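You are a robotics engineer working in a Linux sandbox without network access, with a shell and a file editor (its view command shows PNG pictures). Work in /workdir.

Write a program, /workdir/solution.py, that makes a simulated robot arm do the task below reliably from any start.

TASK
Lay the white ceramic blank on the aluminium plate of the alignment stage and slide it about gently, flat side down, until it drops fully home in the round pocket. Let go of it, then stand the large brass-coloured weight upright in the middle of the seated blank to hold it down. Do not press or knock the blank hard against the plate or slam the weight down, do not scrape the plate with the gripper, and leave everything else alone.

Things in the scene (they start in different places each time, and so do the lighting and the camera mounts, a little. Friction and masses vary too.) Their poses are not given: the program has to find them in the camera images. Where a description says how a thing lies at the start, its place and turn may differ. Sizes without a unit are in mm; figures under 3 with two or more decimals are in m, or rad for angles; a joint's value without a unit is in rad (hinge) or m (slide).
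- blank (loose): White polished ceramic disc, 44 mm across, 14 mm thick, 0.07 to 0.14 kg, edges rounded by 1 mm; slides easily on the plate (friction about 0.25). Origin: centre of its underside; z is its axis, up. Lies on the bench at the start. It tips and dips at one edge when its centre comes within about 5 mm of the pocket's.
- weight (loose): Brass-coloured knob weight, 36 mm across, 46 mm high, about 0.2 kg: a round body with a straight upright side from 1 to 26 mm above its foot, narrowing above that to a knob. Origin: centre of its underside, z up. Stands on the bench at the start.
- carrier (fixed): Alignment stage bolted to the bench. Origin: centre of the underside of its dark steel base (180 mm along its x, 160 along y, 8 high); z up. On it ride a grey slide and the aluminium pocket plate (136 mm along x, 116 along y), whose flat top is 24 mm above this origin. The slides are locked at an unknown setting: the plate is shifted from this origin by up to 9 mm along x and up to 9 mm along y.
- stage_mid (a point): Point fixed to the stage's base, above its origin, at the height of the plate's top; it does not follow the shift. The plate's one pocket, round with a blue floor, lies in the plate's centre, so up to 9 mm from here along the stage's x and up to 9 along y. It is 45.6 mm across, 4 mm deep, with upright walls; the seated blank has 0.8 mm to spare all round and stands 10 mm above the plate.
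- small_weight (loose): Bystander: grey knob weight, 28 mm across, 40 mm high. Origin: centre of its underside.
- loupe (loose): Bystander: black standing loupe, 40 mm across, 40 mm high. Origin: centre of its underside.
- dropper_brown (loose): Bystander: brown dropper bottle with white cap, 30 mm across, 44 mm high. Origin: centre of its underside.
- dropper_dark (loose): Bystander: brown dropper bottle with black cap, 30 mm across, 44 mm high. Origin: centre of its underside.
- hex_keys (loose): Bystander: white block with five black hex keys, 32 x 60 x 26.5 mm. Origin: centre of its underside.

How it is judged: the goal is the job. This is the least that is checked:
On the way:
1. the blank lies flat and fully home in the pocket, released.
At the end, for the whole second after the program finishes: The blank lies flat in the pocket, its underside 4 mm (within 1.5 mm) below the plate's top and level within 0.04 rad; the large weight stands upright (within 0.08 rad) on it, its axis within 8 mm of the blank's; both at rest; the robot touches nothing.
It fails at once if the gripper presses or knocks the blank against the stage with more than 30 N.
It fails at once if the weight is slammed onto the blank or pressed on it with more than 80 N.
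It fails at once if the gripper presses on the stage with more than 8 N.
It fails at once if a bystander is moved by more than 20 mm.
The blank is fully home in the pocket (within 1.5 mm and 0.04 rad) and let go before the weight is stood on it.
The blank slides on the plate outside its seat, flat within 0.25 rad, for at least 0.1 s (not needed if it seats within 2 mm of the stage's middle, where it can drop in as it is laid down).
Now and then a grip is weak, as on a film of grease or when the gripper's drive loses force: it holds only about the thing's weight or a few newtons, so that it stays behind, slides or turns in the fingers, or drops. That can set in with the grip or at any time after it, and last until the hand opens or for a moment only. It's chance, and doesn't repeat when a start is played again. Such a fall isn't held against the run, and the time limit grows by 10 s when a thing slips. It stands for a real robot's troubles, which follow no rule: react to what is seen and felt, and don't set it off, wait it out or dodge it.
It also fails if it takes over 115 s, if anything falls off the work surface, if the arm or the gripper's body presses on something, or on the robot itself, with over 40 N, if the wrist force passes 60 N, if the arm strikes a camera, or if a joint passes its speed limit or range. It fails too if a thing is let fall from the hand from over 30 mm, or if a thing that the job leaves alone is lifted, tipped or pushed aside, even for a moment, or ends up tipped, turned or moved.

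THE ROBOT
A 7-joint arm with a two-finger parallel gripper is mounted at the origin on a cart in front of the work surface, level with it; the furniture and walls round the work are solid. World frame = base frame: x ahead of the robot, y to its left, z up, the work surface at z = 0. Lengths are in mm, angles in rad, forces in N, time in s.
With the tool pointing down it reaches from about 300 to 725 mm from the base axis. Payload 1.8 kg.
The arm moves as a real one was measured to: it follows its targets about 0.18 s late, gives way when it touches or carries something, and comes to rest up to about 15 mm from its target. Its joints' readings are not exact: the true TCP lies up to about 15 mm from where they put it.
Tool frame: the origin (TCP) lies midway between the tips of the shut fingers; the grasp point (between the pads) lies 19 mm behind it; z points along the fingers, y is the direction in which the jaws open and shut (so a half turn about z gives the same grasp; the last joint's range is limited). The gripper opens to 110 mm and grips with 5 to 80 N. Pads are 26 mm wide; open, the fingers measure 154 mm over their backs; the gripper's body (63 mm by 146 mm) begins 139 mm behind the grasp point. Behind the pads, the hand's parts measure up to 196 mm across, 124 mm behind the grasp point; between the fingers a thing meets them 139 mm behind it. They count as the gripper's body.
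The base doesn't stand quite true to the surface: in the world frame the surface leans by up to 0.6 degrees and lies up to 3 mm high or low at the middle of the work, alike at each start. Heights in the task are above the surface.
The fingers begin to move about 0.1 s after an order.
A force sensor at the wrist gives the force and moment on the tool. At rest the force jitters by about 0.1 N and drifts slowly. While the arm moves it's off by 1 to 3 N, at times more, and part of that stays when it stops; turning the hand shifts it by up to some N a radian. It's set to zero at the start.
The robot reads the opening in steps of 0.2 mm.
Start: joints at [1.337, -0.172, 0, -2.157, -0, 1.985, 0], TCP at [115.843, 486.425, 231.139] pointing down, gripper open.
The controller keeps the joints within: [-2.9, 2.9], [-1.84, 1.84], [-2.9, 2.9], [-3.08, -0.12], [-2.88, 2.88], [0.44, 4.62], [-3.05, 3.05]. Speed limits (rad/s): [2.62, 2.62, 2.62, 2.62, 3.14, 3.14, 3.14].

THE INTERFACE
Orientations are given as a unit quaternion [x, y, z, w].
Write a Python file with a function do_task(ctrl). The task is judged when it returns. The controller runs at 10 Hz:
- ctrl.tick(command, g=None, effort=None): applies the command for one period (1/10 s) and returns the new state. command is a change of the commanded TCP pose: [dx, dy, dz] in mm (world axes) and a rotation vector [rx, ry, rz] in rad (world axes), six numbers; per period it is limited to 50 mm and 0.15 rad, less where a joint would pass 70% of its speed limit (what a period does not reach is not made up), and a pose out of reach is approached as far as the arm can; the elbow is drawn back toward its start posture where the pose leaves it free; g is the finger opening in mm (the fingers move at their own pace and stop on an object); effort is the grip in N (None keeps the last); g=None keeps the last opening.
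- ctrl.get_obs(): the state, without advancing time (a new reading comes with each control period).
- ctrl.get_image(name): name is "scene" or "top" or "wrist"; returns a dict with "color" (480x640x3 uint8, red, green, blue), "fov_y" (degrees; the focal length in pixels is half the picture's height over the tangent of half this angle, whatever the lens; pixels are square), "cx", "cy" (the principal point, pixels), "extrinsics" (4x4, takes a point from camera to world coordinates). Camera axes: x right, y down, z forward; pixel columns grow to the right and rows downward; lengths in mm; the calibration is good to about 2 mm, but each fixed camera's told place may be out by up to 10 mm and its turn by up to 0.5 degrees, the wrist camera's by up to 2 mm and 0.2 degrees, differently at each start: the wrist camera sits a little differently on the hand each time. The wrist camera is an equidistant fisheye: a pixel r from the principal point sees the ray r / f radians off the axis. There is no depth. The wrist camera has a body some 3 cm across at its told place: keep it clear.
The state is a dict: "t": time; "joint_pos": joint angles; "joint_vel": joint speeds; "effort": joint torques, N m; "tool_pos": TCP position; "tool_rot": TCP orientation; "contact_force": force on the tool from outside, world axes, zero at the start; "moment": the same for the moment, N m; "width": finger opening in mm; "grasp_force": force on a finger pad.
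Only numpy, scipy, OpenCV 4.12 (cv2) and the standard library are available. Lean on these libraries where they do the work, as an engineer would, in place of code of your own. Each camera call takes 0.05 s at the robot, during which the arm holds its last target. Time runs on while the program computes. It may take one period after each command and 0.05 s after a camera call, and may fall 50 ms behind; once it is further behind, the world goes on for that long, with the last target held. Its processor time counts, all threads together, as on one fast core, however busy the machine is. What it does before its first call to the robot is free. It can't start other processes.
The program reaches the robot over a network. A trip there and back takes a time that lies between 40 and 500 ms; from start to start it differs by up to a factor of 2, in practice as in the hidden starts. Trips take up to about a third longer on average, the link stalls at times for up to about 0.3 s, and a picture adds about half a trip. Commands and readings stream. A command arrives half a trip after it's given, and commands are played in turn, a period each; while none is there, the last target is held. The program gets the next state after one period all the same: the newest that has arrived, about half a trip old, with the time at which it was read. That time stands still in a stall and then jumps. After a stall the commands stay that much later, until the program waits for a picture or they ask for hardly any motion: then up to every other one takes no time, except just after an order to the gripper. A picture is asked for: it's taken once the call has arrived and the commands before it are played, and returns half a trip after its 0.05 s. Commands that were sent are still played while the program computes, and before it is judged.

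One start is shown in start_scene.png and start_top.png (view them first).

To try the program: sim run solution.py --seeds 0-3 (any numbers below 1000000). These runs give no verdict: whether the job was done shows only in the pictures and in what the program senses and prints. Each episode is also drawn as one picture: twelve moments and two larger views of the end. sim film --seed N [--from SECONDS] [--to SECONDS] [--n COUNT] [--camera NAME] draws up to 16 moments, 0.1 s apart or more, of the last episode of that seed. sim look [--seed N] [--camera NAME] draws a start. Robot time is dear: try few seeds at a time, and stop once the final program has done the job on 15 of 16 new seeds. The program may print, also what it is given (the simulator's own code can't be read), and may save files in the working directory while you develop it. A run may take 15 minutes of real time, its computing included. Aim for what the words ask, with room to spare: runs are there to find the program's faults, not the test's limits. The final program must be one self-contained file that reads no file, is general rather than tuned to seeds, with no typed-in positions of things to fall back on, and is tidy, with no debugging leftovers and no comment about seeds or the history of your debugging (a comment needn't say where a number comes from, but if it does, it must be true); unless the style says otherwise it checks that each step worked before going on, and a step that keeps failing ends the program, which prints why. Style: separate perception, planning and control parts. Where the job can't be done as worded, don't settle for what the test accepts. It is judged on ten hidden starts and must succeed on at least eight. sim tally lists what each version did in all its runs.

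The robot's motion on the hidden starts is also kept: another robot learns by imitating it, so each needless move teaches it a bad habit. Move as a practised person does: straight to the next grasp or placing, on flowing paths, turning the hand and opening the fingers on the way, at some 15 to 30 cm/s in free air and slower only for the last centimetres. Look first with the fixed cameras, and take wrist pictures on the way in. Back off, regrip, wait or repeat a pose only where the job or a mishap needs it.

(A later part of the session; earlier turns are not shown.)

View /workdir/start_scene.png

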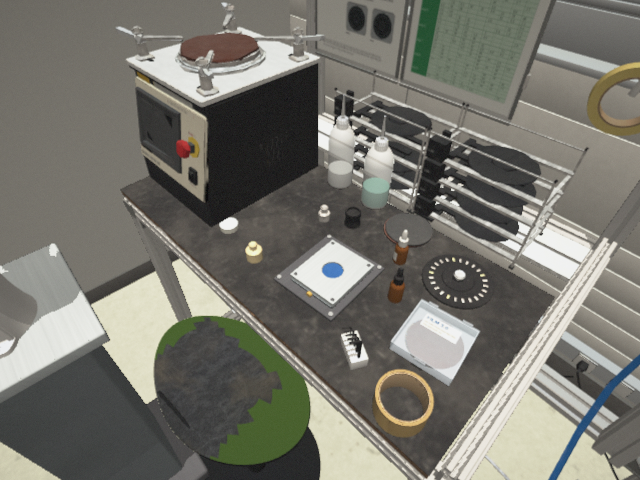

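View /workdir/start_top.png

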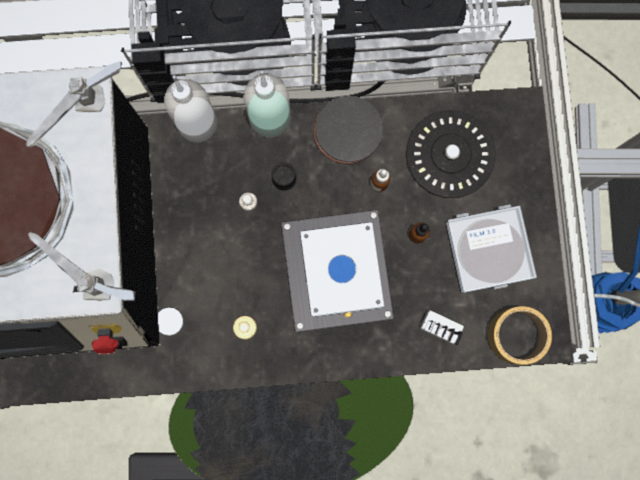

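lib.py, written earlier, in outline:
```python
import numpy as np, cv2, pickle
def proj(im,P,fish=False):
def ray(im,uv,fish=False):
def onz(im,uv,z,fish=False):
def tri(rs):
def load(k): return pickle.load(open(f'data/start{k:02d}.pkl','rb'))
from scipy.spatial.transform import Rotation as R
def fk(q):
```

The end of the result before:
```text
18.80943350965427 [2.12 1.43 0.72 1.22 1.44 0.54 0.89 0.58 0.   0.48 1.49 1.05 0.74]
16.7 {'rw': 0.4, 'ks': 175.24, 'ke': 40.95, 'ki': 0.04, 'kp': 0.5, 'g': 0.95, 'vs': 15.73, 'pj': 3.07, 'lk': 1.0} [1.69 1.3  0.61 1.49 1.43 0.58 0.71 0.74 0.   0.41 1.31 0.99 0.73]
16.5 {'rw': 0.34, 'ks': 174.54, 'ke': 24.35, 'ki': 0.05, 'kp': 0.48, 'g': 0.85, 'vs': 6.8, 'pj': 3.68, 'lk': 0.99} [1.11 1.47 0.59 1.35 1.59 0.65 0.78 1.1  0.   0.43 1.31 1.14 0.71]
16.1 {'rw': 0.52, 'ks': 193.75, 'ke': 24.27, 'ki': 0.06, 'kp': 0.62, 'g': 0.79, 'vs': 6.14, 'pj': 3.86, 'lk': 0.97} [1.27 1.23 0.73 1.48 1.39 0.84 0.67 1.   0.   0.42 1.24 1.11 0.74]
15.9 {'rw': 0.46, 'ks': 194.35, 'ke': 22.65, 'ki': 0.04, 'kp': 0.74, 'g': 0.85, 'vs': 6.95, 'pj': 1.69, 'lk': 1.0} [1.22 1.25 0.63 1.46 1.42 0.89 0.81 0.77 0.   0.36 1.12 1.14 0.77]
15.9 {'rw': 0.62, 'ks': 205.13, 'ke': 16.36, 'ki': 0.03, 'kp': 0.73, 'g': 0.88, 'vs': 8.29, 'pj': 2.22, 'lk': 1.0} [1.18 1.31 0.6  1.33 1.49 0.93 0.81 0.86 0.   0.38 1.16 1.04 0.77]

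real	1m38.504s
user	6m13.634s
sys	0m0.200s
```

```bash
cd /workdir; cat > src/head.py <<'E'
"""Seat the ceramic blank in the stage's pocket and stand the brass weight on it.

The blank is laid on the plate just beside the pocket. The fingers then loosen and one pad slides
it along until it drops in and is felt to stop against the pocket's far wall. The hand leans away
from the tall machine beside the work as far as is needed to keep the wrist clear of it.

Parts: perception, planning, control, and the task that joins them. Units: mm, rad, N, s.
"""
from collections import deque
from dataclasses import dataclass, replace

import cv2
import numpy as np
from scipy.interpolate import PchipInterpolator
from scipy.ndimage import map_coordinates
from scipy.optimize import least_squares
from scipy.spatial import cKDTree
from scipy.spatial.transform import Rotation, Slerp

UP = np.array([0.0, 0.0, 1.0])
PLATE_HEIGHT = 24.0
POCKET_DEPTH = 4.0
CLUTTER_HEIGHT = 46.0
PAD_HALF_WIDTH = 12.3


class Mishap(Exception):
    """A step went wrong in a way that another try may put right."""


class Failure(Exception):
    """The job cannot go on."""


def flat(vector):
    return np.array([vector[0], vector[1], 0.0])


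def unit(vector):
    return vector / np.maximum(np.linalg.norm(vector, axis=-1, keepdims=True), 1e-9)


def circle(count):
    angles = np.linspace(0, 2 * np.pi, count, endpoint=False)
    return np.c_[np.cos(angles), np.sin(angles)]


E
cat > src/perception.py <<'E'
# ---------------------------------------------------------------- perception

@dataclass(frozen=True)
class Shape:
    """A round thing, given by the circles (height, radius) that make its outline."""
    name: str
    rings: tuple
    hollow: bool = False

    @property
    def radius(self):
        return max(radius for _, radius in self.rings)

    @property
    def top(self):
        return max(height for height, _ in self.rings)


BLANK = Shape("blank", ((1.0, 22.0), (13.0, 22.0), (14.0, 21.0)))
WEIGHT = Shape("weight", ((1.0, 18.0), (26.0, 18.0), (42.0, 7.0)))
POCKET = Shape("pocket", ((0.0, 22.8), (-POCKET_DEPTH, 22.8)), hollow=True)
NORMALS = circle(64)
RING = np.c_[circle(96), np.zeros(96)]


class View:
    """One picture with its camera model."""

    def __init__(self, shot, fisheye=False):
        self.rgb = shot["color"].astype(np.float32)
        self.focal = self.rgb.shape[0] / 2 / np.tan(np.radians(shot["fov_y"]) / 2)
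        self.centre = np.array([shot["cx"], shot["cy"]])
        pose = np.asarray(shot["extrinsics"], float)
        self.axes, self.origin = pose[:3, :3], pose[:3, 3].copy()
        self.fisheye = fisheye

    def project(self, points):
        local = (points - self.origin) @ self.axes
        if not self.fisheye:
            return self.centre + self.focal * local[..., :2] / local[..., 2:]
        angle = np.arctan2(np.linalg.norm(local[..., :2], axis=-1, keepdims=True), local[..., 2:])
        return self.centre + self.focal * angle * unit(local[..., :2])

    def rays(self, pixels):
        offset = (pixels - self.centre) / self.focal
        size = np.linalg.norm(offset, axis=-1, keepdims=True)
        if self.fisheye:
            local = np.concatenate([np.sin(size) * unit(offset), np.cos(size)], axis=-1)
        else:
            local = np.concatenate([offset, np.ones_like(size)], axis=-1)
        return unit(local @ self.axes.T)

    def on_level(self, pixels, height):
        rays = self.rays(pixels)
        return self.origin + rays * (height - self.origin[2]) / rays[..., 2:]


def sample(image, pixels):
    return map_coordinates(image, [pixels[..., 1], pixels[..., 0]], order=1, mode="nearest")


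def finger_mask(rgb):
    return (rgb[..., 2] < 0.45 * rgb[..., 0]) & (rgb[..., 0] > 50)


def brass_mask(rgb):
    return (rgb[..., 2] < 0.9 * rgb[..., 1]) & (rgb[..., 1] > 70) & ~finger_mask(rgb)


def blue_mask(rgb):
    return rgb[..., 2] > 1.5 * rgb[..., 0] + 12


def appearance(view, shape):
    """An image in which the shape is brighter than its surroundings, and a mask of its colour."""
    rgb = view.rgb
    if shape is POCKET:
        return np.maximum(rgb[..., 2] - rgb[..., 0], 0) + 30, blue_mask(rgb)
    if shape is WEIGHT:
        return rgb[..., 1] + 10, brass_mask(rgb)
    return rgb[..., 2] + 10, (rgb[..., 2] > 85) & (rgb[..., 2] > 0.86 * rgb[..., 1]) & ~blue_mask(rgb)


def outline(view, shape, position):
    """The pixels of the shape's outline that face along NORMALS."""
    rings = view.project(np.array([position + radius * RING + height * UP for height, radius in shape.rings]))
    reach = rings @ NORMALS.T
    ring = reach.max(axis=1).argmin(axis=0) if shape.hollow else reach.max(axis=1).argmax(axis=0)
    return rings[ring, reach.argmax(axis=1)[ring, np.arange(len(NORMALS))]]


def search(view, shape, near, span, hidden):
    """Vote for the shape's outline within `span` of `near`; returns the best place and its score."""
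    image, colour = appearance(view, shape)
    anchor = view.project(near + shape.top / 2 * UP)
    offsets = np.rint(outline(view, shape, near) - anchor).astype(int)
    scale = np.ptp(offsets, axis=0).min() / (2 * shape.radius)
    half, pad = int(span * scale), np.abs(offsets).max() + 1
    size = 2 * (half + pad) + 1

    def window(layer):
        return cv2.getRectSubPix(layer.astype(np.float32), (size, size), tuple(np.rint(anchor)))

    def shifted(layer, du, dv):
        return layer[pad + dv:size - pad + dv, pad + du:size - pad + du]

    level = cv2.GaussianBlur(np.log(window(image)), (0, 0), 1.0)
    slope_v, slope_u = np.gradient(level)
    steepness = np.hypot(slope_u, slope_v) + 1e-6
    visible = 1 - window(cv2.dilate(hidden.astype(np.uint8), np.ones((3, 3), np.uint8)))
    strength = np.minimum(steepness / 0.12, 1) * visible
    fall_u, fall_v = -slope_u / steepness, -slope_v / steepness
    votes = seen = 0
    for (du, dv), (nu, nv) in zip(offsets[::2], NORMALS[::2]):
        aligned = shifted(fall_u, du, dv) * float(nu) + shifted(fall_v, du, dv) * float(nv) > 0.93
        votes = votes + aligned * shifted(strength, du, dv)
        seen = seen + shifted(visible, du, dv)
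    disc = cv2.getStructuringElement(cv2.MORPH_ELLIPSE, (2 * int(0.9 * shape.radius * scale) + 1,) * 2)
    coloured, shown = (cv2.filter2D(layer, -1, disc / disc.sum()) for layer in (window(colour) * visible, visible))
    score = votes / (0.7 * seen + 0.15 * len(NORMALS)) * shifted(coloured / np.maximum(shown, 0.05), 0, 0)
    _, best, _, peak = cv2.minMaxLoc(score)
    place = view.on_level(np.rint(anchor) + np.array(peak) - half, near[2] + shape.top / 2)
    return place - shape.top / 2 * UP, best


def refine(view, shape, position, hidden, height_doubt):
    """Fit the shape's outline to the picture's edges. Its apparent size gives its height."""
    image, _ = appearance(view, shape)
    blocked = cv2.dilate(hidden.astype(np.uint8), np.ones((5, 5), np.uint8))
    height = position[2]
    for reach in (4.0, 3.0, 2.5):
        steps = np.arange(-reach, reach + 0.1, 0.5)
        base = outline(view, shape, position)
        profiles = sample(image, base[:, None] + steps[:, None] * NORMALS[:, None])
        fall = np.maximum(-np.diff(profiles), 0)
        middles = steps[1:] - 0.25
        peak = middles[np.argmax(-np.diff(np.log(profiles)), axis=1)]
        fall *= np.abs(middles - peak[:, None]) <= 1.5
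        edge = base + NORMALS * (fall @ middles / (fall.sum(axis=1) + 1e-6))[:, None]
        clear = (fall.sum(axis=1) > 0.25 * profiles.min(axis=1)) & (sample(blocked, edge) == 0)

        def misfit(place):
            gaps = np.sum((outline(view, shape, place) - edge) * NORMALS, axis=1)[clear]
            return np.r_[gaps, 0.3 * (place[2] - height) / height_doubt]

        position = least_squares(misfit, position, loss="cauchy", f_scale=0.4, diff_step=1e-4, max_nfev=8).x
    return position, np.sum(np.abs(misfit(position)[:-1]) < 0.7) / len(NORMALS)


def locate(view, shape, near, span, height_doubt, hidden=None):
    """Where the shape is, or None if it does not show within `span` of `near`."""
    if hidden is None:
        hidden = finger_mask(view.rgb)
    place, score = search(view, shape, near, span, hidden)
    if score < 0.2:
        return None
    place, support = refine(view, shape, place, hidden, height_doubt)
    DEBUG.append((shape.name, place, score, support))
    return place if support > 0.15 else None


def wrist_mount_shift(view, tool_pos, tool_rot, opening):
    """How far the wrist camera sits from its told place, in tool axes, from the open fingers' tips."""
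    sides = np.array([-1.0, 1.0])
    corners = tool_pos + tool_rot.apply([[PAD_HALF_WIDTH, side * (opening / 2 + 0.2), 0] for side in sides])
    blue = view.rgb[..., 2]
    found = []
    for side, pixel in zip(sides, view.project(corners)):
        lines = []
        for along, across, run in (((0, 1), (1, 0), np.arange(12, 28)),
                                   ((side, 0.4), (0, 1), np.arange(14, 40))):
            steps = np.arange(-9, 10)
            base = pixel + np.outer(run, along)
            change = np.abs(np.diff(sample(blue, base[:, None] + np.outer(steps, across))))
            change *= np.abs(np.arange(18) - change.argmax(axis=1)[:, None]) <= 2
            edge = base + np.outer(change @ (steps[1:] - 0.5) / change.sum(axis=1), across)
            du, dv, u, v = cv2.fitLine(edge.astype(np.float32), cv2.DIST_HUBER, 0, 0.01, 0.01).ravel()
            lines.append(np.cross([u, v, 1.0], [u + du, v + dv, 1.0]))
        crossing = np.cross(*lines)
        found.append(crossing[:2] / crossing[2])
    fit = least_squares(lambda shift: (view.project(corners - tool_rot.apply(shift)) - found).ravel(), np.zeros(3))
    return np.clip(fit.x, -3, 3)


@dataclass(frozen=True)
class Machine:
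    """The tall machine beside the work: its lid's near corner and the directions of its side wall."""
    corner: np.ndarray
    along: np.ndarray
    outward: np.ndarray

    HEIGHT = 310.0
    DEPTH = 320.0
    PANEL = 60.0
    OVERHANG = 5.0

    def wall_distance(self, point):
        return (point - self.corner) @ self.outward + self.OVERHANG

    def clearance(self, points):
        """Distance from the housing, and from the clamp lever that sticks out above its corner."""
        local = (points - self.corner) @ np.array([self.along, self.outward, UP]).T
        beyond = np.stack([-self.PANEL - local[..., 0], local[..., 1], local[..., 2] - self.HEIGHT - 30], axis=-1)
        housing = np.linalg.norm(np.maximum(beyond, 0), axis=-1) + np.minimum(beyond.max(axis=-1), 0)
        return np.minimum(housing, np.linalg.norm(local - [12, 0, self.HEIGHT + 55], axis=-1) - 28)

    def silhouette(self, view):
        corners = [self.corner + along * self.along + out * self.outward + up * UP
                   for along in (-40, self.DEPTH + 40) for out in (-self.OVERHANG, -self.DEPTH)
                   for up in (BLANK.top, self.HEIGHT + 80)]
        mask = np.zeros(view.rgb.shape[:2], np.uint8)
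        hull = cv2.convexHull(np.rint(view.project(np.array(corners))).astype(np.int32))
        return cv2.fillConvexPoly(mask, hull, 1) > 0


def find_machine(top):
    """The machine, from the long edge where its white lid meets its black side."""
    grey = top.rgb.min(axis=2)
    edge = np.zeros(grey.shape, np.uint8)
    edge[:, 6:-6] = (grey[:, :-12] > 120) & (grey[:, 5:-7] > 100) & (grey[:, 6:-6] <= 100) & (grey[:, 12:] < 80)
    edge[:, grey.shape[1] // 2:] = 0
    lines = cv2.HoughLines(edge, 1.5, np.radians(0.5), 60, min_theta=-0.3, max_theta=0.3)
    if lines is None:
        raise Failure("the machine beside the work does not show in the top picture")
    distance, angle = lines[0, 0]
    pixels = np.argwhere(edge)[:, ::-1].astype(float)
    points = top.on_level(pixels[np.abs(pixels @ [np.cos(angle), np.sin(angle)] - distance) < 2], Machine.HEIGHT)
    middle = flat(np.median(points, axis=0))
    along = np.linalg.svd(points - points.mean(axis=0), full_matrices=False)[2][0]
    along = unit(flat(along * np.sign(along @ middle)))
    middle = flat(points.mean(axis=0))
    corner = middle + along * np.percentile((points - middle) @ along, 1)
    return Machine(corner, along, np.cross(along, UP))


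def find_clutter(top, hidden, machine, pocket):
    """Points on whatever stands on the bench: all that is pale, brown or black on its dark grey."""
    rgb = cv2.GaussianBlur(top.rgb, (0, 0), 1.0)
    level = rgb.max(axis=2)
    bench = np.median(level[~hidden & (level < 110)])
    standing = (level > 1.9 * bench) | (rgb[..., 0] > 1.6 * rgb[..., 2] + 8) | (level < 0.42 * bench)
    points = top.on_level(np.argwhere(standing & ~hidden)[::2, ::-1].astype(float), CLUTTER_HEIGHT / 2)
    return points[machine.wall_distance(points) > 12]


E
cat > tp.py <<'E'
from lib import *
import time,glob
DEBUG=[]
exec(open('src/head.py').read()+open('src/perception.py').read())
def tops():
    D=[load(k) for k in range(12)]
    for k,d in enumerate(D): yield k,d['top']
    E=np.eye(4);E[:3,3]=np.mean([d['top']['extrinsics'][:3,3] for d in D],0);E[:3,:3]=R.from_matrix([d['top']['extrinsics'][:3,:3] for d in D]).mean().as_matrix()
    for s in range(100,160): yield s,{**D[0]['top'],'extrinsics':E,'color':cv2.imread(f'looks/top{s}.png')[...,::-1]}
if __name__=='__main__':
  for k in range(12):
    d=load(k);o=d['obs'];print(wrist_mount_shift(View(d['wrist'],True),o['tool_pos'],R.from_quat(o['tool_rot']),o['width']))
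  ims=[]
  for k,sh in tops():
    t0=time.time();DEBUG.clear();v=View(sh);m=find_machine(v);h=m.silhouette(v)
    mid=m.corner+80*m.along
    p=locate(v,POCKET,mid+250*m.outward+24*UP,220,.1,h);b=locate(v,BLANK,mid+90*m.outward,190,.1,h);w=locate(v,WEIGHT,mid+90*m.outward,190,.1,h)
    c=find_clutter(v,h,m,p)
    print(k,m.corner[:2],m.along[1].round(3),[(n,x[:2].round(),round(s,2),round(float(u),2)) for n,x,s,u in DEBUG],b is not None and round(m.wall_distance(b)),'%.2f'%(time.time()-t0))
    im=sh['color'][...,::-1].copy();im[h]//=2
    uv=v.project(c).round().astype(int);im[uv[:,1],uv[:,0]]=(255,0,255)
    for s,x,col in((POCKET,p,(0,255,0)),(BLANK,b,(0,0,255)),(WEIGHT,w,(0,255,255))):
        if x is not None: cv2.polylines(im,[outline(v,s,x).round().astype(np.int32)],True,col,2)
    im=im[100:400,110:410].copy();cv2.putText(im,str(k),(5,20),0,.6,(0,0,255),2);ims.append(im)
  cv2.imwrite('m.png',np.vstack([np.hstack(ims[i:i+9]) for i in range(0,72,9)]))
E
python3 tp.py | sed 's/array//g'
```

View /workdir/m.png

```text
[ 0.81 -1.41 -0.78]
[-0.28  0.1  -0.83]
[ 0.68  1.2  -2.33]
[ 0.46 -0.45  0.12]
[-2.48 -1.18  1.03]
[-0.43 -0.47 -3.  ]
[-0.2  -0.43  0.53]
[-0.78 -0.37  2.39]
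[-1.07 -1.65  1.6 ]
[-0.24 -0.19  1.8 ]
[ 0.42  1.27 -1.29]
[ 1.55 -1.08 -3.  ]
0 [326.85 -64.5 ] 0.077 [('pocket', ([ 562., -354.]), 1.0, 0.73), ('blank', ([ 523., -230.]), 1.0, 1.0), ('weight', ([ 522., -116.]), 0.96, 0.86)] 185 0.12
1 [261.13 -76.75] 0.074 [('pocket', ([ 507., -297.]), 1.0, 0.81), ('blank', ([348., -56.]), 0.31, 0.11), ('weight', ([424., -76.]), 0.89, 0.62)] False 0.12
2 [479.93 -45.26] 0.078 [('pocket', ([ 580., -203.]), 1.0, 0.7), ('blank', ([596., -30.]), 0.78, 0.44), ('weight', ([689., -78.]), 1.0, 0.91)] -1 0.11
3 [490.54 -53.7 ] 0.07 [('pocket', ([ 555., -267.]), 1.0, 0.59), ('blank', ([ 444., -118.]), 1.0, 1.0), ('weight', ([ 690., -166.]), 1.0, 0.86)] 66 0.11
4 [483.28 -56.06] 0.07 [('pocket', ([ 525., -345.]), 1.0, 0.66), ('blank', ([441., -72.]), 0.97, 0.83), ('weight', ([ 622., -173.]), 0.79, 0.62)] 18 0.12
5 [479.76 -53.23] 0.069 [('pocket', ([ 547., -350.]), 1.0, 0.62), ('blank', ([530., -92.]), 1.0, 0.8), ('weight', ([ 564., -178.]), 0.86, 0.72)] 47 0.12
6 [275.39 -73.89] 0.082 [('pocket', ([ 539., -351.]), 1.0, 0.98), ('blank', ([249., -74.]), 0.29, 0.19), ('weight', ([563., -60.]), 0.7, 0.55)] 3 0.12
7 [482.69 -55.84] 0.084 [('pocket', ([ 561., -213.]), 1.0, 0.94), ('blank', ([600., -72.]), 1.0, 1.0), ('weight', ([ 423., -162.]), 0.88, 1.0)] 31 0.11
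8 [284.25 -65.08] 0.071 [('pocket', ([ 561., -307.]), 1.0, 0.62), ('blank', ([ 495., -130.]), 1.0, 1.0), ('weight', ([363., -70.]), 0.31, 0.23)] 85 0.11
9 [484.96 -58.59] 0.076 [('pocket', ([ 503., -288.]), 1.0, 0.58), ('blank', ([647., -42.]), 0.79, 0.47), ('weight', ([ 426., -169.]), 0.86, 1.0)] 1 0.11
10 [488.33 -53.48] 0.076 [('pocket', ([ 508., -349.]), 1.0, 0.69), ('blank', ([ 583., -235.]), 1.0, 1.0), ('weight', ([ 470., -117.]), 0.99, 0.83)] 193 0.12
11 [473.67 -55.98] 0.078 [('pocket', ([ 530., -385.]), 1.0, 0.59), ('blank', ([ 470., -173.]), 1.0, 1.0), ('weight', ([ 566., -144.]), 1.0, 0.97)] 121 0.11
100 [489.64 -41.92] 0.054 [('pocket', ([ 582., -271.]), 1.0, 0.72), ('blank', ([534., -27.]), 0.7, 0.34), ('weight', ([ 503., -104.]), 0.9, 0.67)] -8 0.12
101 [486.89 -52.89] 0.043 [('pocket', ([ 557., -343.]), 1.0, 0.48), ('blank', ([627., -22.]), 0.32, 0.08), ('weight', ([ 412., -100.]), 0.95, 0.61)] False 0.12
102 [480.67 -73.29] 0.097 [('pocket', ([ 502., -377.]), 1.0, 0.7), ('blank', ([ 547., -153.]), 1.0, 1.0), ('weight', ([666., -92.]), 1.0, 0.92)] 90 0.12
103 [474.67 -43.92] 0.061 [('pocket', ([ 529., -398.]), 1.0, 0.67), ('blank', ([ 434., -211.]), 1.0, 1.0), ('weight', ([511., -75.]), 0.88, 0.56)] 169 0.12
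104 [495.62 -58.97] 0.074 [('pocket', ([ 556., -328.]), 1.0, 1.0), ('blank', ([ 536., -145.]), 1.0, 1.0), ('weight', ([ 412., -161.]), 0.98, 1.0)] 93 0.11
105 [488.04 -72.55] 0.095 [('pocket', ([ 527., -337.]), 1.0, 0.69), ('blank', ([ 608., -126.]), 1.0, 0.88), ('weight', ([ 701., -182.]), 0.89, 0.59)] 69 0.13
106 [490.94 -31.55] 0.042 [('pocket', ([ 611., -279.]), 1.0, 0.62), ('blank', ([657., -26.]), 0.83, 0.55), ('weight', ([ 421., -173.]), 1.0, 1.0)] 7 0.12
107 [478.   -60.73] 0.081 [('pocket', ([ 538., -283.]), 1.0, 0.56), ('blank', ([ 587., -238.]), 0.33, 0.28), ('weight', ([ 581., -109.]), 0.88, 0.61)] 190 0.12
108 [266.3  -71.85] 0.041 [('pocket', ([ 502., -300.]), 1.0, 0.77), ('blank', ([ 449., -229.]), 0.29, 0.33), ('weight', ([361., -81.]), 0.28, 0.2)] 170 0.13
109 [315.17 -61.07] 0.042 [('pocket', ([ 475., -249.]), 1.0, 1.0), ('blank', ([ 536., -218.]), 0.35, 0.28), ('weight', ([ 440., -103.]), 0.93, 1.0)] 171 0.13
110 [483.28 -48.49] 0.036 [('pocket', ([ 570., -354.]), 1.0, 0.55), ('blank', ([707., -59.]), 1.0, 0.62), ('weight', ([ 553., -170.]), 0.99, 0.98)] 24 0.12
111 [474.1  -66.37] 0.089 [('pocket', ([ 559., -321.]), 1.0, 0.7), ('blank', ([ 545., -185.]), 1.0, 1.0), ('weight', ([ 643., -144.]), 0.91, 1.0)] 129 0.12
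112 [469.42 -71.85] 0.076 [('pocket', ([ 598., -292.]), 1.0, 0.66), ('blank', ([ 474., -193.]), 1.0, 1.0), ('weight', ([588., -98.]), 0.99, 0.81)] 127 0.12
113 [498.2  -56.61] 0.043 [('pocket', ([ 556., -324.]), 1.0, 0.56), ('blank', ([ 533., -166.]), 1.0, 1.0), ('weight', ([ 446., -159.]), 0.86, 0.75)] 116 0.12
114 [489.51 -56.75] 0.055 [('pocket', ([ 541., -332.]), 1.0, 0.86), ('blank', ([ 644., -177.]), 1.0, 0.97), ('weight', ([ 556., -186.]), 0.74, 0.94)] 134 0.12
115 [479.31 -59.55] 0.065 [('pocket', ([ 503., -344.]), 1.0, 0.84), ('blank', ([ 428., -111.]), 1.0, 1.0), ('weight', ([ 524., -134.]), 0.85, 0.66)] 53 0.11
116 [482.3  -30.24] 0.039 [('pocket', ([ 483., -217.]), 1.0, 1.0), ('blank', ([706., -59.]), 1.0, 0.91), ('weight', ([577., -49.]), 0.92, 0.62)] 42 0.12
117 [268.19 -76.76] 0.049 [('pocket', ([ 522., -323.]), 0.99, 0.55), ('blank', ([ 482., -280.]), 0.29, 0.28), ('weight', ([ 480., -158.]), 0.94, 1.0)] 218 0.11
118 [327.14 -56.68] 0.051 [('pocket', ([ 527., -322.]), 1.0, 0.5), ('blank', ([ 575., -276.]), 0.31, 0.25), ('weight', ([ 509., -175.]), 0.94, 0.84)] 236 0.12
119 [478.46 -42.98] 0.091 [('pocket', ([ 592., -318.]), 1.0, 0.61), ('blank', ([ 508., -172.]), 1.0, 1.0), ('weight', ([ 477., -241.]), 0.87, 1.0)] 136 0.11
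120 [339.05 -52.69] 0.077 [('pocket', ([ 519., -310.]), 1.0, 0.72), ('blank', ([582., -19.]), 0.67, 0.28), ('weight', ([ 440., -114.]), 0.83, 0.7)] -10 0.12
121 [480.79 -47.17] 0.069 [('pocket', ([ 533., -302.]), 1.0, 0.47), ('blank', ([ 550., -166.]), 1.0, 1.0), ('weight', ([467., -67.]), 1.0, 0.66)] 128 0.12
122 [488.62 -43.08] 0.089 [('pocket', ([ 549., -329.]), 1.0, 1.0), ('blank', ([656., -12.]), 0.64, 0.28), ('weight', ([ 430., -164.]), 0.95, 1.0)] -11 0.11
123 [313.66 -59.99] 0.047 [('pocket', ([ 549., -340.]), 0.97, 0.53), ('blank', ([ 449., -199.]), 1.0, 1.0), ('weight', ([370., -63.]), 0.28, 0.2)] 150 0.12
124 [466.97 -66.75] 0.072 [('pocket', ([ 490., -352.]), 1.0, 0.61), ('blank', ([493., -66.]), 0.83, 0.55), ('weight', ([ 536., -172.]), 0.99, 0.75)] 6 0.11
125 [495.7  -63.96] 0.05 [('pocket', ([ 524., -364.]), 1.0, 0.75), ('blank', ([ 691., -188.]), 1.0, 0.78), ('weight', ([ 547., -179.]), 0.92, 0.73)] 138 0.11
126 [340.27 -53.61] 0.085 [('pocket', ([ 520., -365.]), 1.0, 0.78), ('blank', ([ 569., -156.]), 1.0, 1.0), ('weight', ([ 354., -334.]), 0.24, 0.25)] 127 0.12
127 [265.99 -77.88] 0.076 [('pocket', ([ 525., -381.]), 0.99, 1.0), ('blank', ([359., -58.]), 0.31, 0.14), ('weight', ([341., -57.]), 0.25, 0.12)] False 0.12
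128 [292.43 -65.68] 0.087 [('blank', ([ 513., -200.]), 1.0, 1.0), ('weight', ([578., -20.]), 0.39, 0.05)] 158 0.10
129 [479.61 -48.93] 0.038 [('pocket', ([ 519., -285.]), 1.0, 0.97), ('blank', ([664., -28.]), 0.7, 0.31), ('weight', ([ 494., -162.]), 0.99, 0.97)] -9 0.11
130 [492.23 -43.65] 0.091 [('pocket', ([ 591., -231.]), 1.0, 0.81), ('blank', ([594., -15.]), 0.6, 0.27), ('weight', ([ 533., -113.]), 0.82, 0.7)] -14 0.11
131 [504.37 -65.07] 0.043 [('pocket', ([ 564., -384.]), 1.0, 0.55), ('blank', ([569., -68.]), 0.89, 0.59), ('weight', ([ 646., -211.]), 0.89, 0.66)] 11 0.11
132 [503.24 -43.6 ] 0.04 [('pocket', ([ 553., -334.]), 1.0, 0.53), ('blank', ([ 524., -191.]), 1.0, 1.0), ('weight', ([657., -71.]), 0.98, 0.91)] 153 0.11
133 [475.44 -61.57] 0.083 [('pocket', ([ 495., -371.]), 1.0, 0.44), ('blank', ([ 679., -201.]), 1.0, 0.95), ('weight', ([ 402., -148.]), 0.93, 1.0)] 161 0.11
134 [468.21 -61.74] 0.067 [('pocket', ([ 489., -374.]), 1.0, 0.78), ('blank', ([ 448., -132.]), 1.0, 1.0), ('weight', ([ 641., -249.]), 1.0, 0.86)] 74 0.11
135 [338.32 -66.31] 0.046 [('pocket', ([ 589., -371.]), 1.0, 0.41), ('blank', ([577., -83.]), 1.0, 0.75), ('weight', ([ 610., -224.]), 1.0, 0.8)] 33 0.12
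136 [266.09 -56.89] 0.04 [('pocket', ([ 528., -340.]), 0.97, 0.58), ('blank', ([ 469., -281.]), 0.3, 0.31), ('weight', ([358., -39.]), 0.26, 0.11)] 236 0.12
137 [280.37 -72.64] 0.076 [('pocket', ([ 554., -352.]), 0.99, 0.92), ('blank', ([350., -53.]), 0.28, 0.09), ('weight', ([ 451., -226.]), 0.85, 1.0)] False 0.12
138 [474.42 -52.99] 0.058 [('pocket', ([ 516., -333.]), 1.0, 0.77), ('blank', ([ 542., -177.]), 1.0, 1.0), ('weight', ([ 450., -101.]), 0.98, 0.77)] 133 0.11
139 [472.04 -56.59] 0.037 [('pocket', ([ 496., -332.]), 1.0, 0.58), ('blank', ([598., -98.]), 1.0, 0.97), ('weight', ([ 449., -178.]), 0.98, 1.0)] 50 0.13
140 [488.49 -30.98] 0.057 [('pocket', ([ 511., -356.]), 1.0, 0.62), ('blank', ([617., -30.]), 0.89, 0.64), ('weight', ([ 446., -118.]), 0.99, 0.92)] 11 0.13
141 [266.46 -47.22] 0.052 [('pocket', ([ 575., -315.]), 0.97, 0.45), ('blank', ([404., -69.]), 1.0, 1.0), ('weight', ([332., -48.]), 0.31, 0.19)] 34 0.13
142 [480.74 -32.73] 0.053 [('pocket', ([ 501., -320.]), 1.0, 0.94), ('blank', ([427., -83.]), 1.0, 1.0), ('weight', ([ 589., -125.]), 0.94, 0.67)] 52 0.12
143 [485.43 -62.28] 0.083 [('pocket', ([ 558., -340.]), 1.0, 0.53), ('blank', ([649., -83.]), 1.0, 0.7), ('weight', ([ 450., -165.]), 1.0, 0.86)] 39 0.13
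144 [475.95 -48.13] 0.082 [('pocket', ([ 574., -272.]), 1.0, 0.73), ('blank', ([ 515., -298.]), 0.31, 0.31), ('weight', ([ 591., -117.]), 0.85, 0.62)] 257 0.13
145 [269.07 -46.47] 0.022 [('pocket', ([ 509., -355.]), 0.99, 0.55), ('blank', ([ 538., -212.]), 1.0, 1.0), ('weight', ([ 530., -129.]), 0.88, 0.67)] 176 0.12
146 [480.45 -63.51] 0.095 [('pocket', ([ 585., -261.]), 1.0, 0.53), ('blank', ([ 454., -235.]), 1.0, 1.0), ('weight', ([ 548., -119.]), 0.97, 0.72)] 173 0.12
147 [469.59 -43.32] 0.086 [('pocket', ([ 473., -267.]), 1.0, 0.72), ('blank', ([ 650., -207.]), 1.0, 1.0), ('weight', ([436., -96.]), 1.0, 0.75)] 184 0.13
148 [499.27 -65.44] 0.058 [('pocket', ([ 579., -363.]), 1.0, 0.72), ('blank', ([ 514., -231.]), 1.0, 1.0), ('weight', ([700., -83.]), 0.98, 0.88)] 171 0.12
149 [483.29 -47.07] 0.037 [('pocket', ([ 542., -318.]), 1.0, 0.58), ('blank', ([ 594., -178.]), 1.0, 1.0), ('weight', ([ 475., -180.]), 0.99, 1.0)] 140 0.12
150 [480.72 -60.33] 0.066 [('pocket', ([ 485., -312.]), 1.0, 0.53), ('blank', ([ 678., -141.]), 1.0, 0.77), ('weight', ([582., -96.]), 0.68, 0.62)] 98 0.12
151 [504.31 -61.91] 0.069 [('pocket', ([ 526., -356.]), 1.0, 0.55), ('blank', ([ 529., -141.]), 1.0, 1.0), ('weight', ([630., -98.]), 1.0, 1.0)] 86 0.11
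152 [484.56 -52.83] 0.045 [('pocket', ([ 496., -247.]), 1.0, 0.94), ('blank', ([ 680., -193.]), 1.0, 1.0), ('weight', ([540., -79.]), 0.93, 0.69)] 154 0.12
153 [266.39 -53.66] 0.053 [('pocket', ([ 552., -346.]), 0.97, 0.69), ('blank', ([ 513., -296.]), 0.34, 0.25), ('weight', ([ 411., -248.]), 0.96, 1.0)] 260 0.12
154 [492.81 -50.9 ] 0.051 [('pocket', ([ 540., -317.]), 1.0, 0.47), ('blank', ([ 557., -114.]), 1.0, 1.0), ('weight', ([ 656., -194.]), 0.91, 1.0)] 72 0.12
155 [489.82 -37.43] 0.039 [('pocket', ([ 508., -311.]), 1.0, 1.0), ('blank', ([ 643., -160.]), 1.0, 1.0), ('weight', ([ 517., -126.]), 0.7, 0.91)] 134 0.12
156 [313.87 -71.91] 0.06 [('pocket', ([ 525., -363.]), 0.97, 0.47), ('blank', ([ 422., -101.]), 1.0, 1.0), ('weight', ([ 536., -150.]), 1.0, 0.92)] 41 0.11
157 [484.65 -46.88] 0.061 [('pocket', ([ 652., -191.]), 1.0, 1.0), ('blank', ([630., -58.]), 1.0, 0.91), ('weight', ([ 478., -122.]), 0.97, 0.97)] 25 0.12
158 [488.27 -41.16] 0.039 [('pocket', ([ 501., -312.]), 1.0, 0.64), ('blank', ([ 470., -104.]), 1.0, 0.97), ('weight', ([540., -60.]), 1.0, 0.58)] 67 0.12
159 [475.57 -65.47] 0.082 [('pocket', ([ 496., -375.]), 1.0, 0.52), ('blank', ([459., -61.]), 0.76, 0.44), ('weight', ([ 580., -177.]), 0.97, 0.61)] -1 0.12
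```

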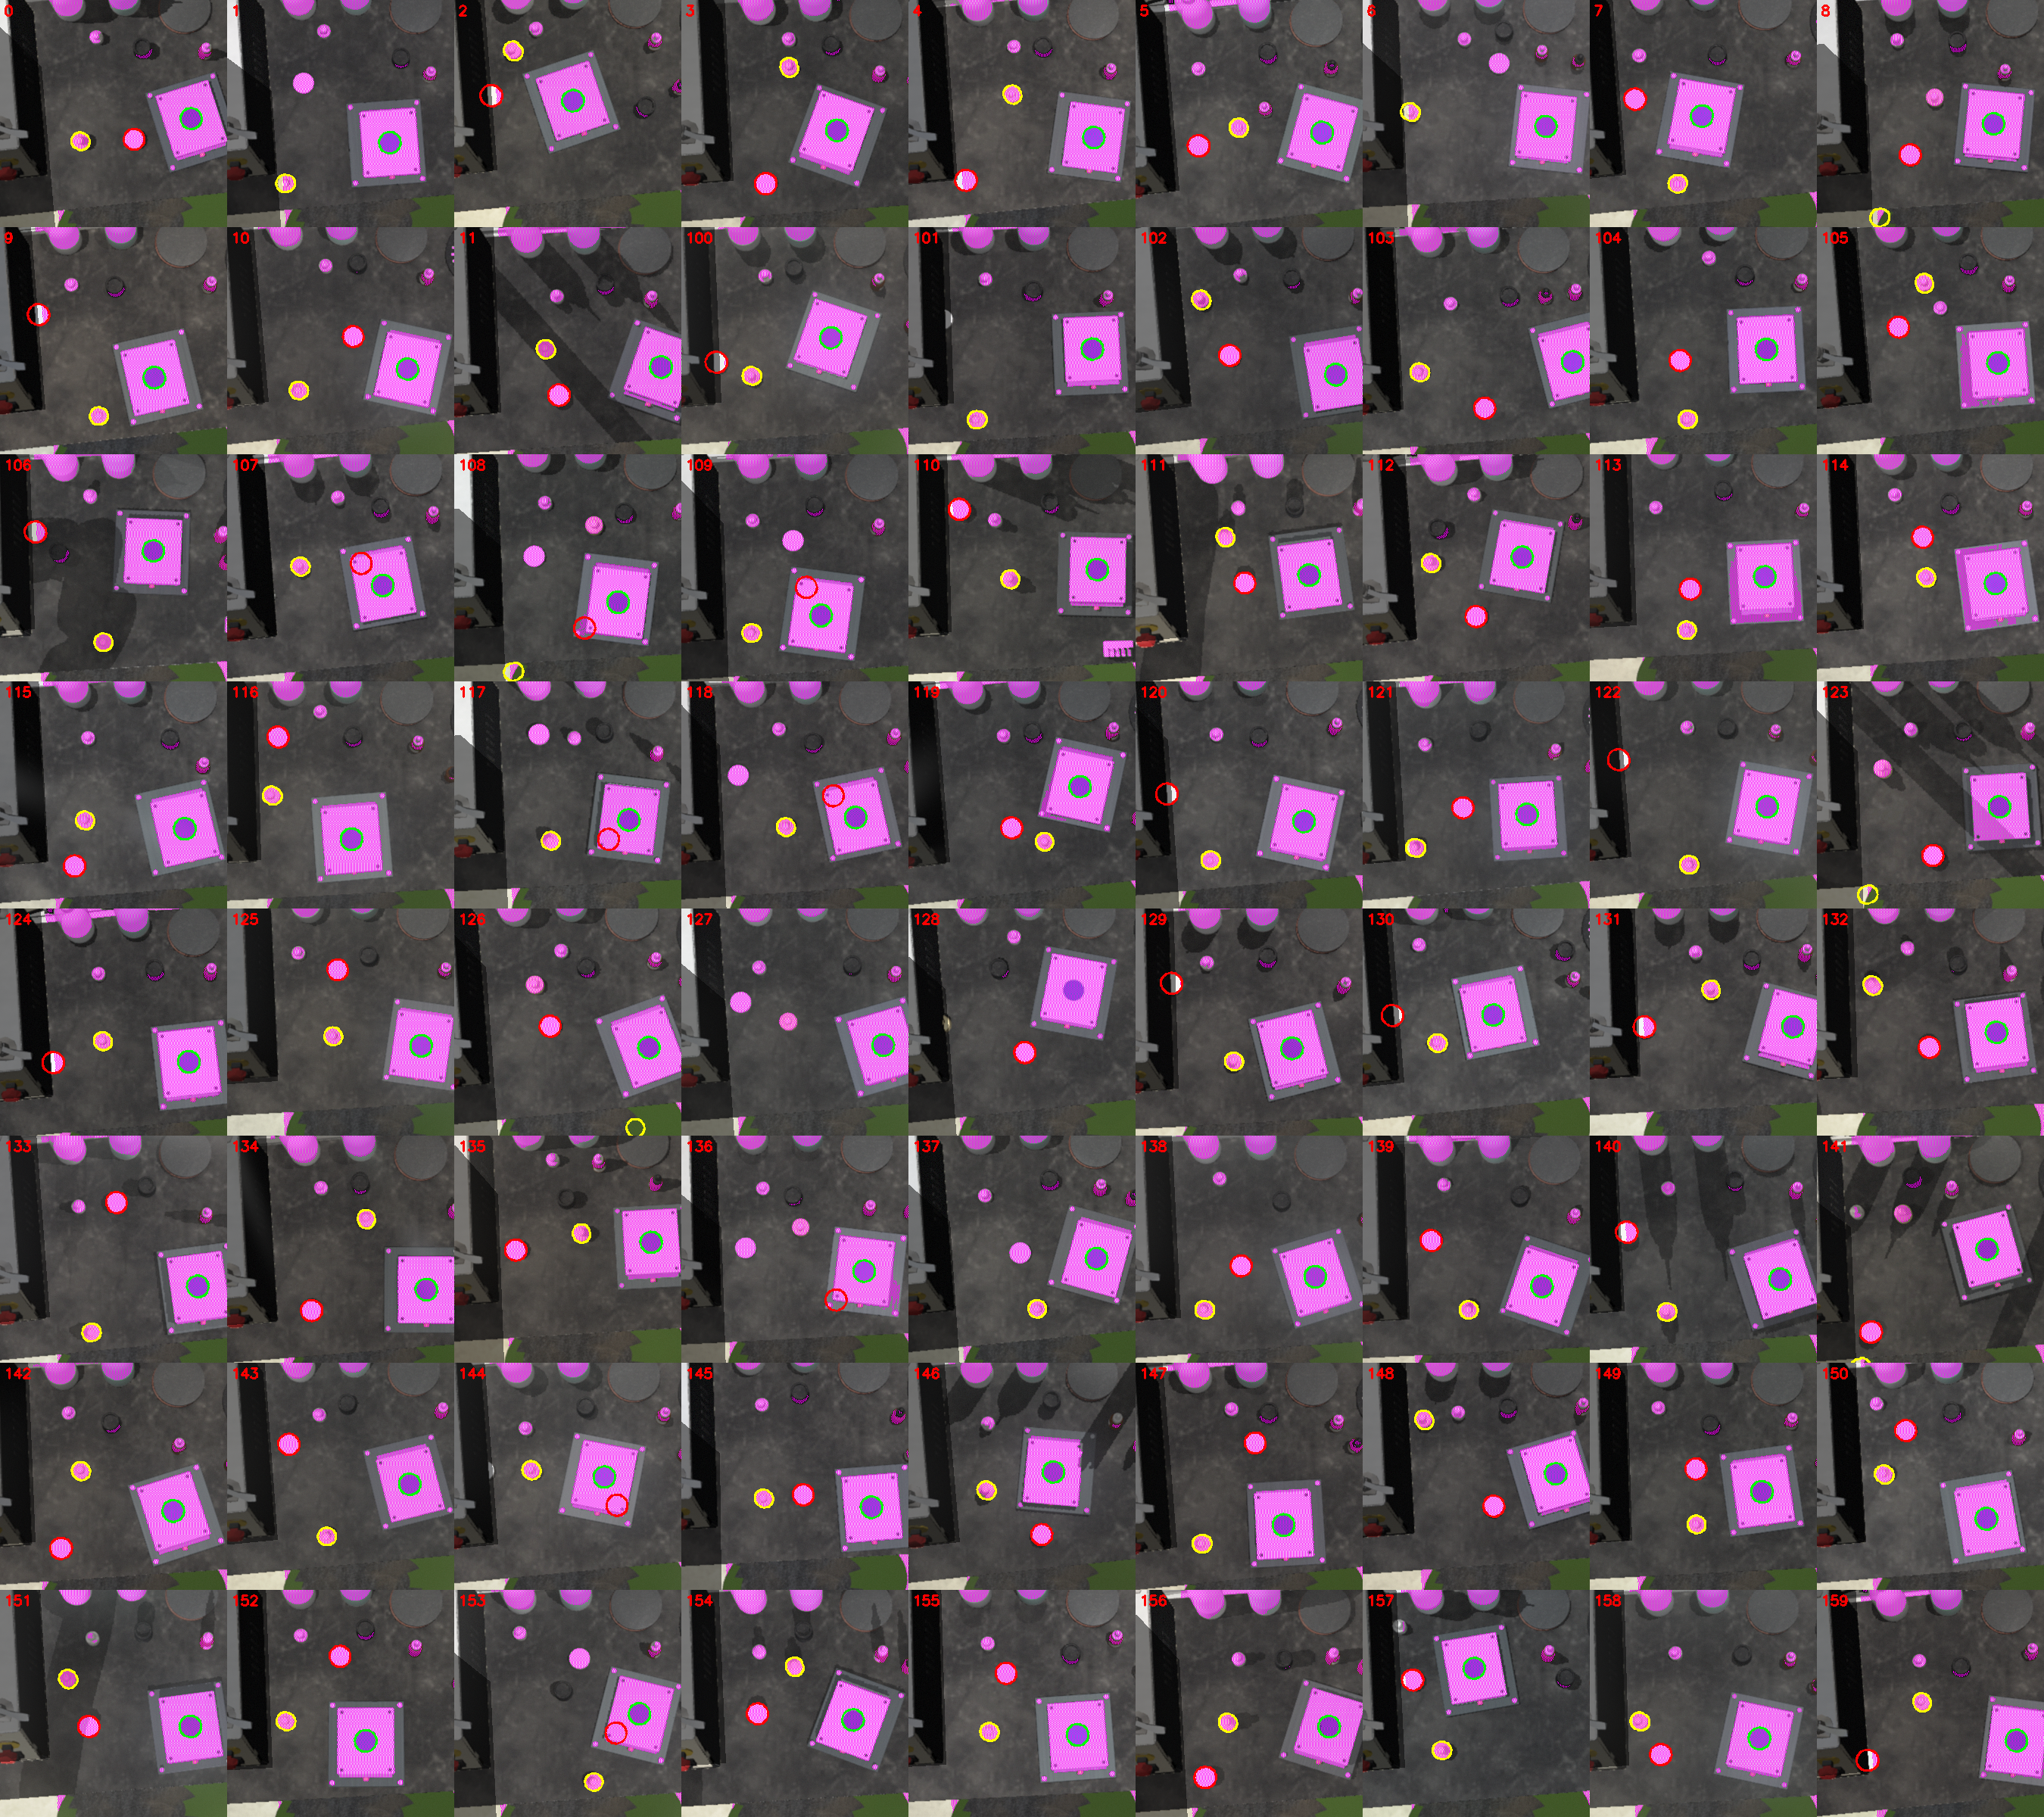

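```bash
cd /workdir; python3 - <<'E'
s=open('src/perception.py').read()
a=s.index("    pixels = np.argwhere(edge)");b=s.index("def find_clutter")
s=s[:a]+'''    pixels = np.argwhere(edge)[:, ::-1].astype(float)
    pixels = pixels[np.abs(pixels @ [np.cos(angle), np.sin(angle)] - distance) < 2]
    unbroken = max(np.split(pixels, np.flatnonzero(np.diff(pixels[:, 1]) > 25) + 1), key=len)
    points = top.on_level(unbroken, Machine.HEIGHT)
    middle = points.mean(axis=0)
    along = np.linalg.svd(points - middle, full_matrices=False)[2][0]
    along = unit(flat(along * np.sign(along @ middle)))
    return Machine(flat(middle + along * np.min((points - middle) @ along)), along, np.cross(along, UP))


'''+s[b:]
open('src/perception.py','w').write(s)
E
p=$(sim look --seed 107 --camera scene | awk '{print $2}'); mv $p looks/scene107.png
python3 -c "
from tp import *
for k,sh in tops():
    v=View(sh);m=find_machine(v)
    s=np.arange(-30,20,.5);P=m.corner+np.arange(40,250,4)[:,None,None]*m.along+s[:,None]*m.outward+17*UP
    pr=np.median(sample(v.rgb[...,1],v.project(P)),0);g=np.diff(pr)
    print(k,m.corner[:2].round(),s[g.argmax()]+.25,end=' | ')
f=lambda c:cv2.resize((255*(c/255.)**.6).astype(np.uint8),(700,700),interpolation=2)
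cv2.imwrite('m.png',np.hstack([f(cv2.imread('looks/scene107.png')[140:300,170:330]),f(cv2.imread('looks/top107.png')[140:380,90:330])]))
"
```

View /workdir/m.png

```text
0 [489. -52.] -10.25 | 1 [482. -61.] -8.75 | 2 [476. -46.] -12.75 | 3 [488. -54.] -9.75 | 4 [483. -56.] -10.75 | 5 [477. -53.] -11.25 | 6 [481. -57.] -8.75 | 7 [481. -56.] -9.75 | 8 [495. -51.] -9.75 | 9 [483. -59.] -10.25 | 10 [479. -54.] -12.75 | 11 [471. -56.] -10.25 | 100 [487. -42.] -17.25 | 101 [484. -53.] -15.75 | 102 [481. -73.] -4.25 | 103 [472. -44.] -9.75 | 104 [489. -59.] -2.25 | 105 [486. -73.] -9.25 | 106 [488. -32.] -12.25 | 107 [476. -61.] -3.75 | 108 [496. -62.] -5.25 | 109 [474. -55.] -11.25 | 110 [481. -49.] -10.25 | 111 [472. -67.] -3.75 | 112 [469. -72.] -6.25 | 113 [496. -57.] -13.75 | 114 [487. -57.] -8.25 | 115 [478. -59.] -7.25 | 116 [480. -30.] -11.75 | 117 [495. -65.] -5.25 | 118 [478. -49.] -11.75 | 119 [476. -43.] -11.25 | 120 [486. -41.] -14.75 | 121 [479. -47.] -17.75 | 122 [488. -43.] -13.25 | 123 [499. -52.] -12.75 | 124 [464. -67.] -2.75 | 125 [496. -64.] -3.25 | 126 [485. -41.] -13.25 | 127 [493. -60.] -4.75 | 128 [488. -50.] -10.75 | 129 [478. -49.] -14.75 | 130 [492. -44.] -15.75 | 131 [503. -65.] -10.25 | 132 [502. -44.] -15.25 | 133 [475. -62.] -12.25 | 134 [466. -62.] -2.25 | 135 [502. -59.] -11.25 | 136 [494. -48.] -9.25 | 137 [488. -58.] -8.25 | 138 [473. -53.] -13.25 | 139 [469. -57.] -7.25 | 140 [485. -31.] -10.75 | 141 [472. -37.] -15.25 | 142 [478. -33.] -12.25 | 143 [485. -62.] -7.75 | 144 [476. -48.] -12.75 | 145 [628. -40.] -15.25 | 146 [478. -64.] -13.25 | 147 [467. -44.] -15.75 | 148 [497. -66.] -3.25 | 149 [481. -47.] -7.75 | 150 [478. -61.] -5.75 | 151 [503. -62.] -5.75 | 152 [484. -53.] -11.25 | 153 [489. -42.] -12.25 | 154 [491. -51.] -14.75 | 155 [487. -38.] -9.25 | 156 [474. -62.] -10.75 | 157 [483. -47.] -15.25 | 158 [483. -41.] -10.25 | 159 [473. -66.] -3.25 |
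```

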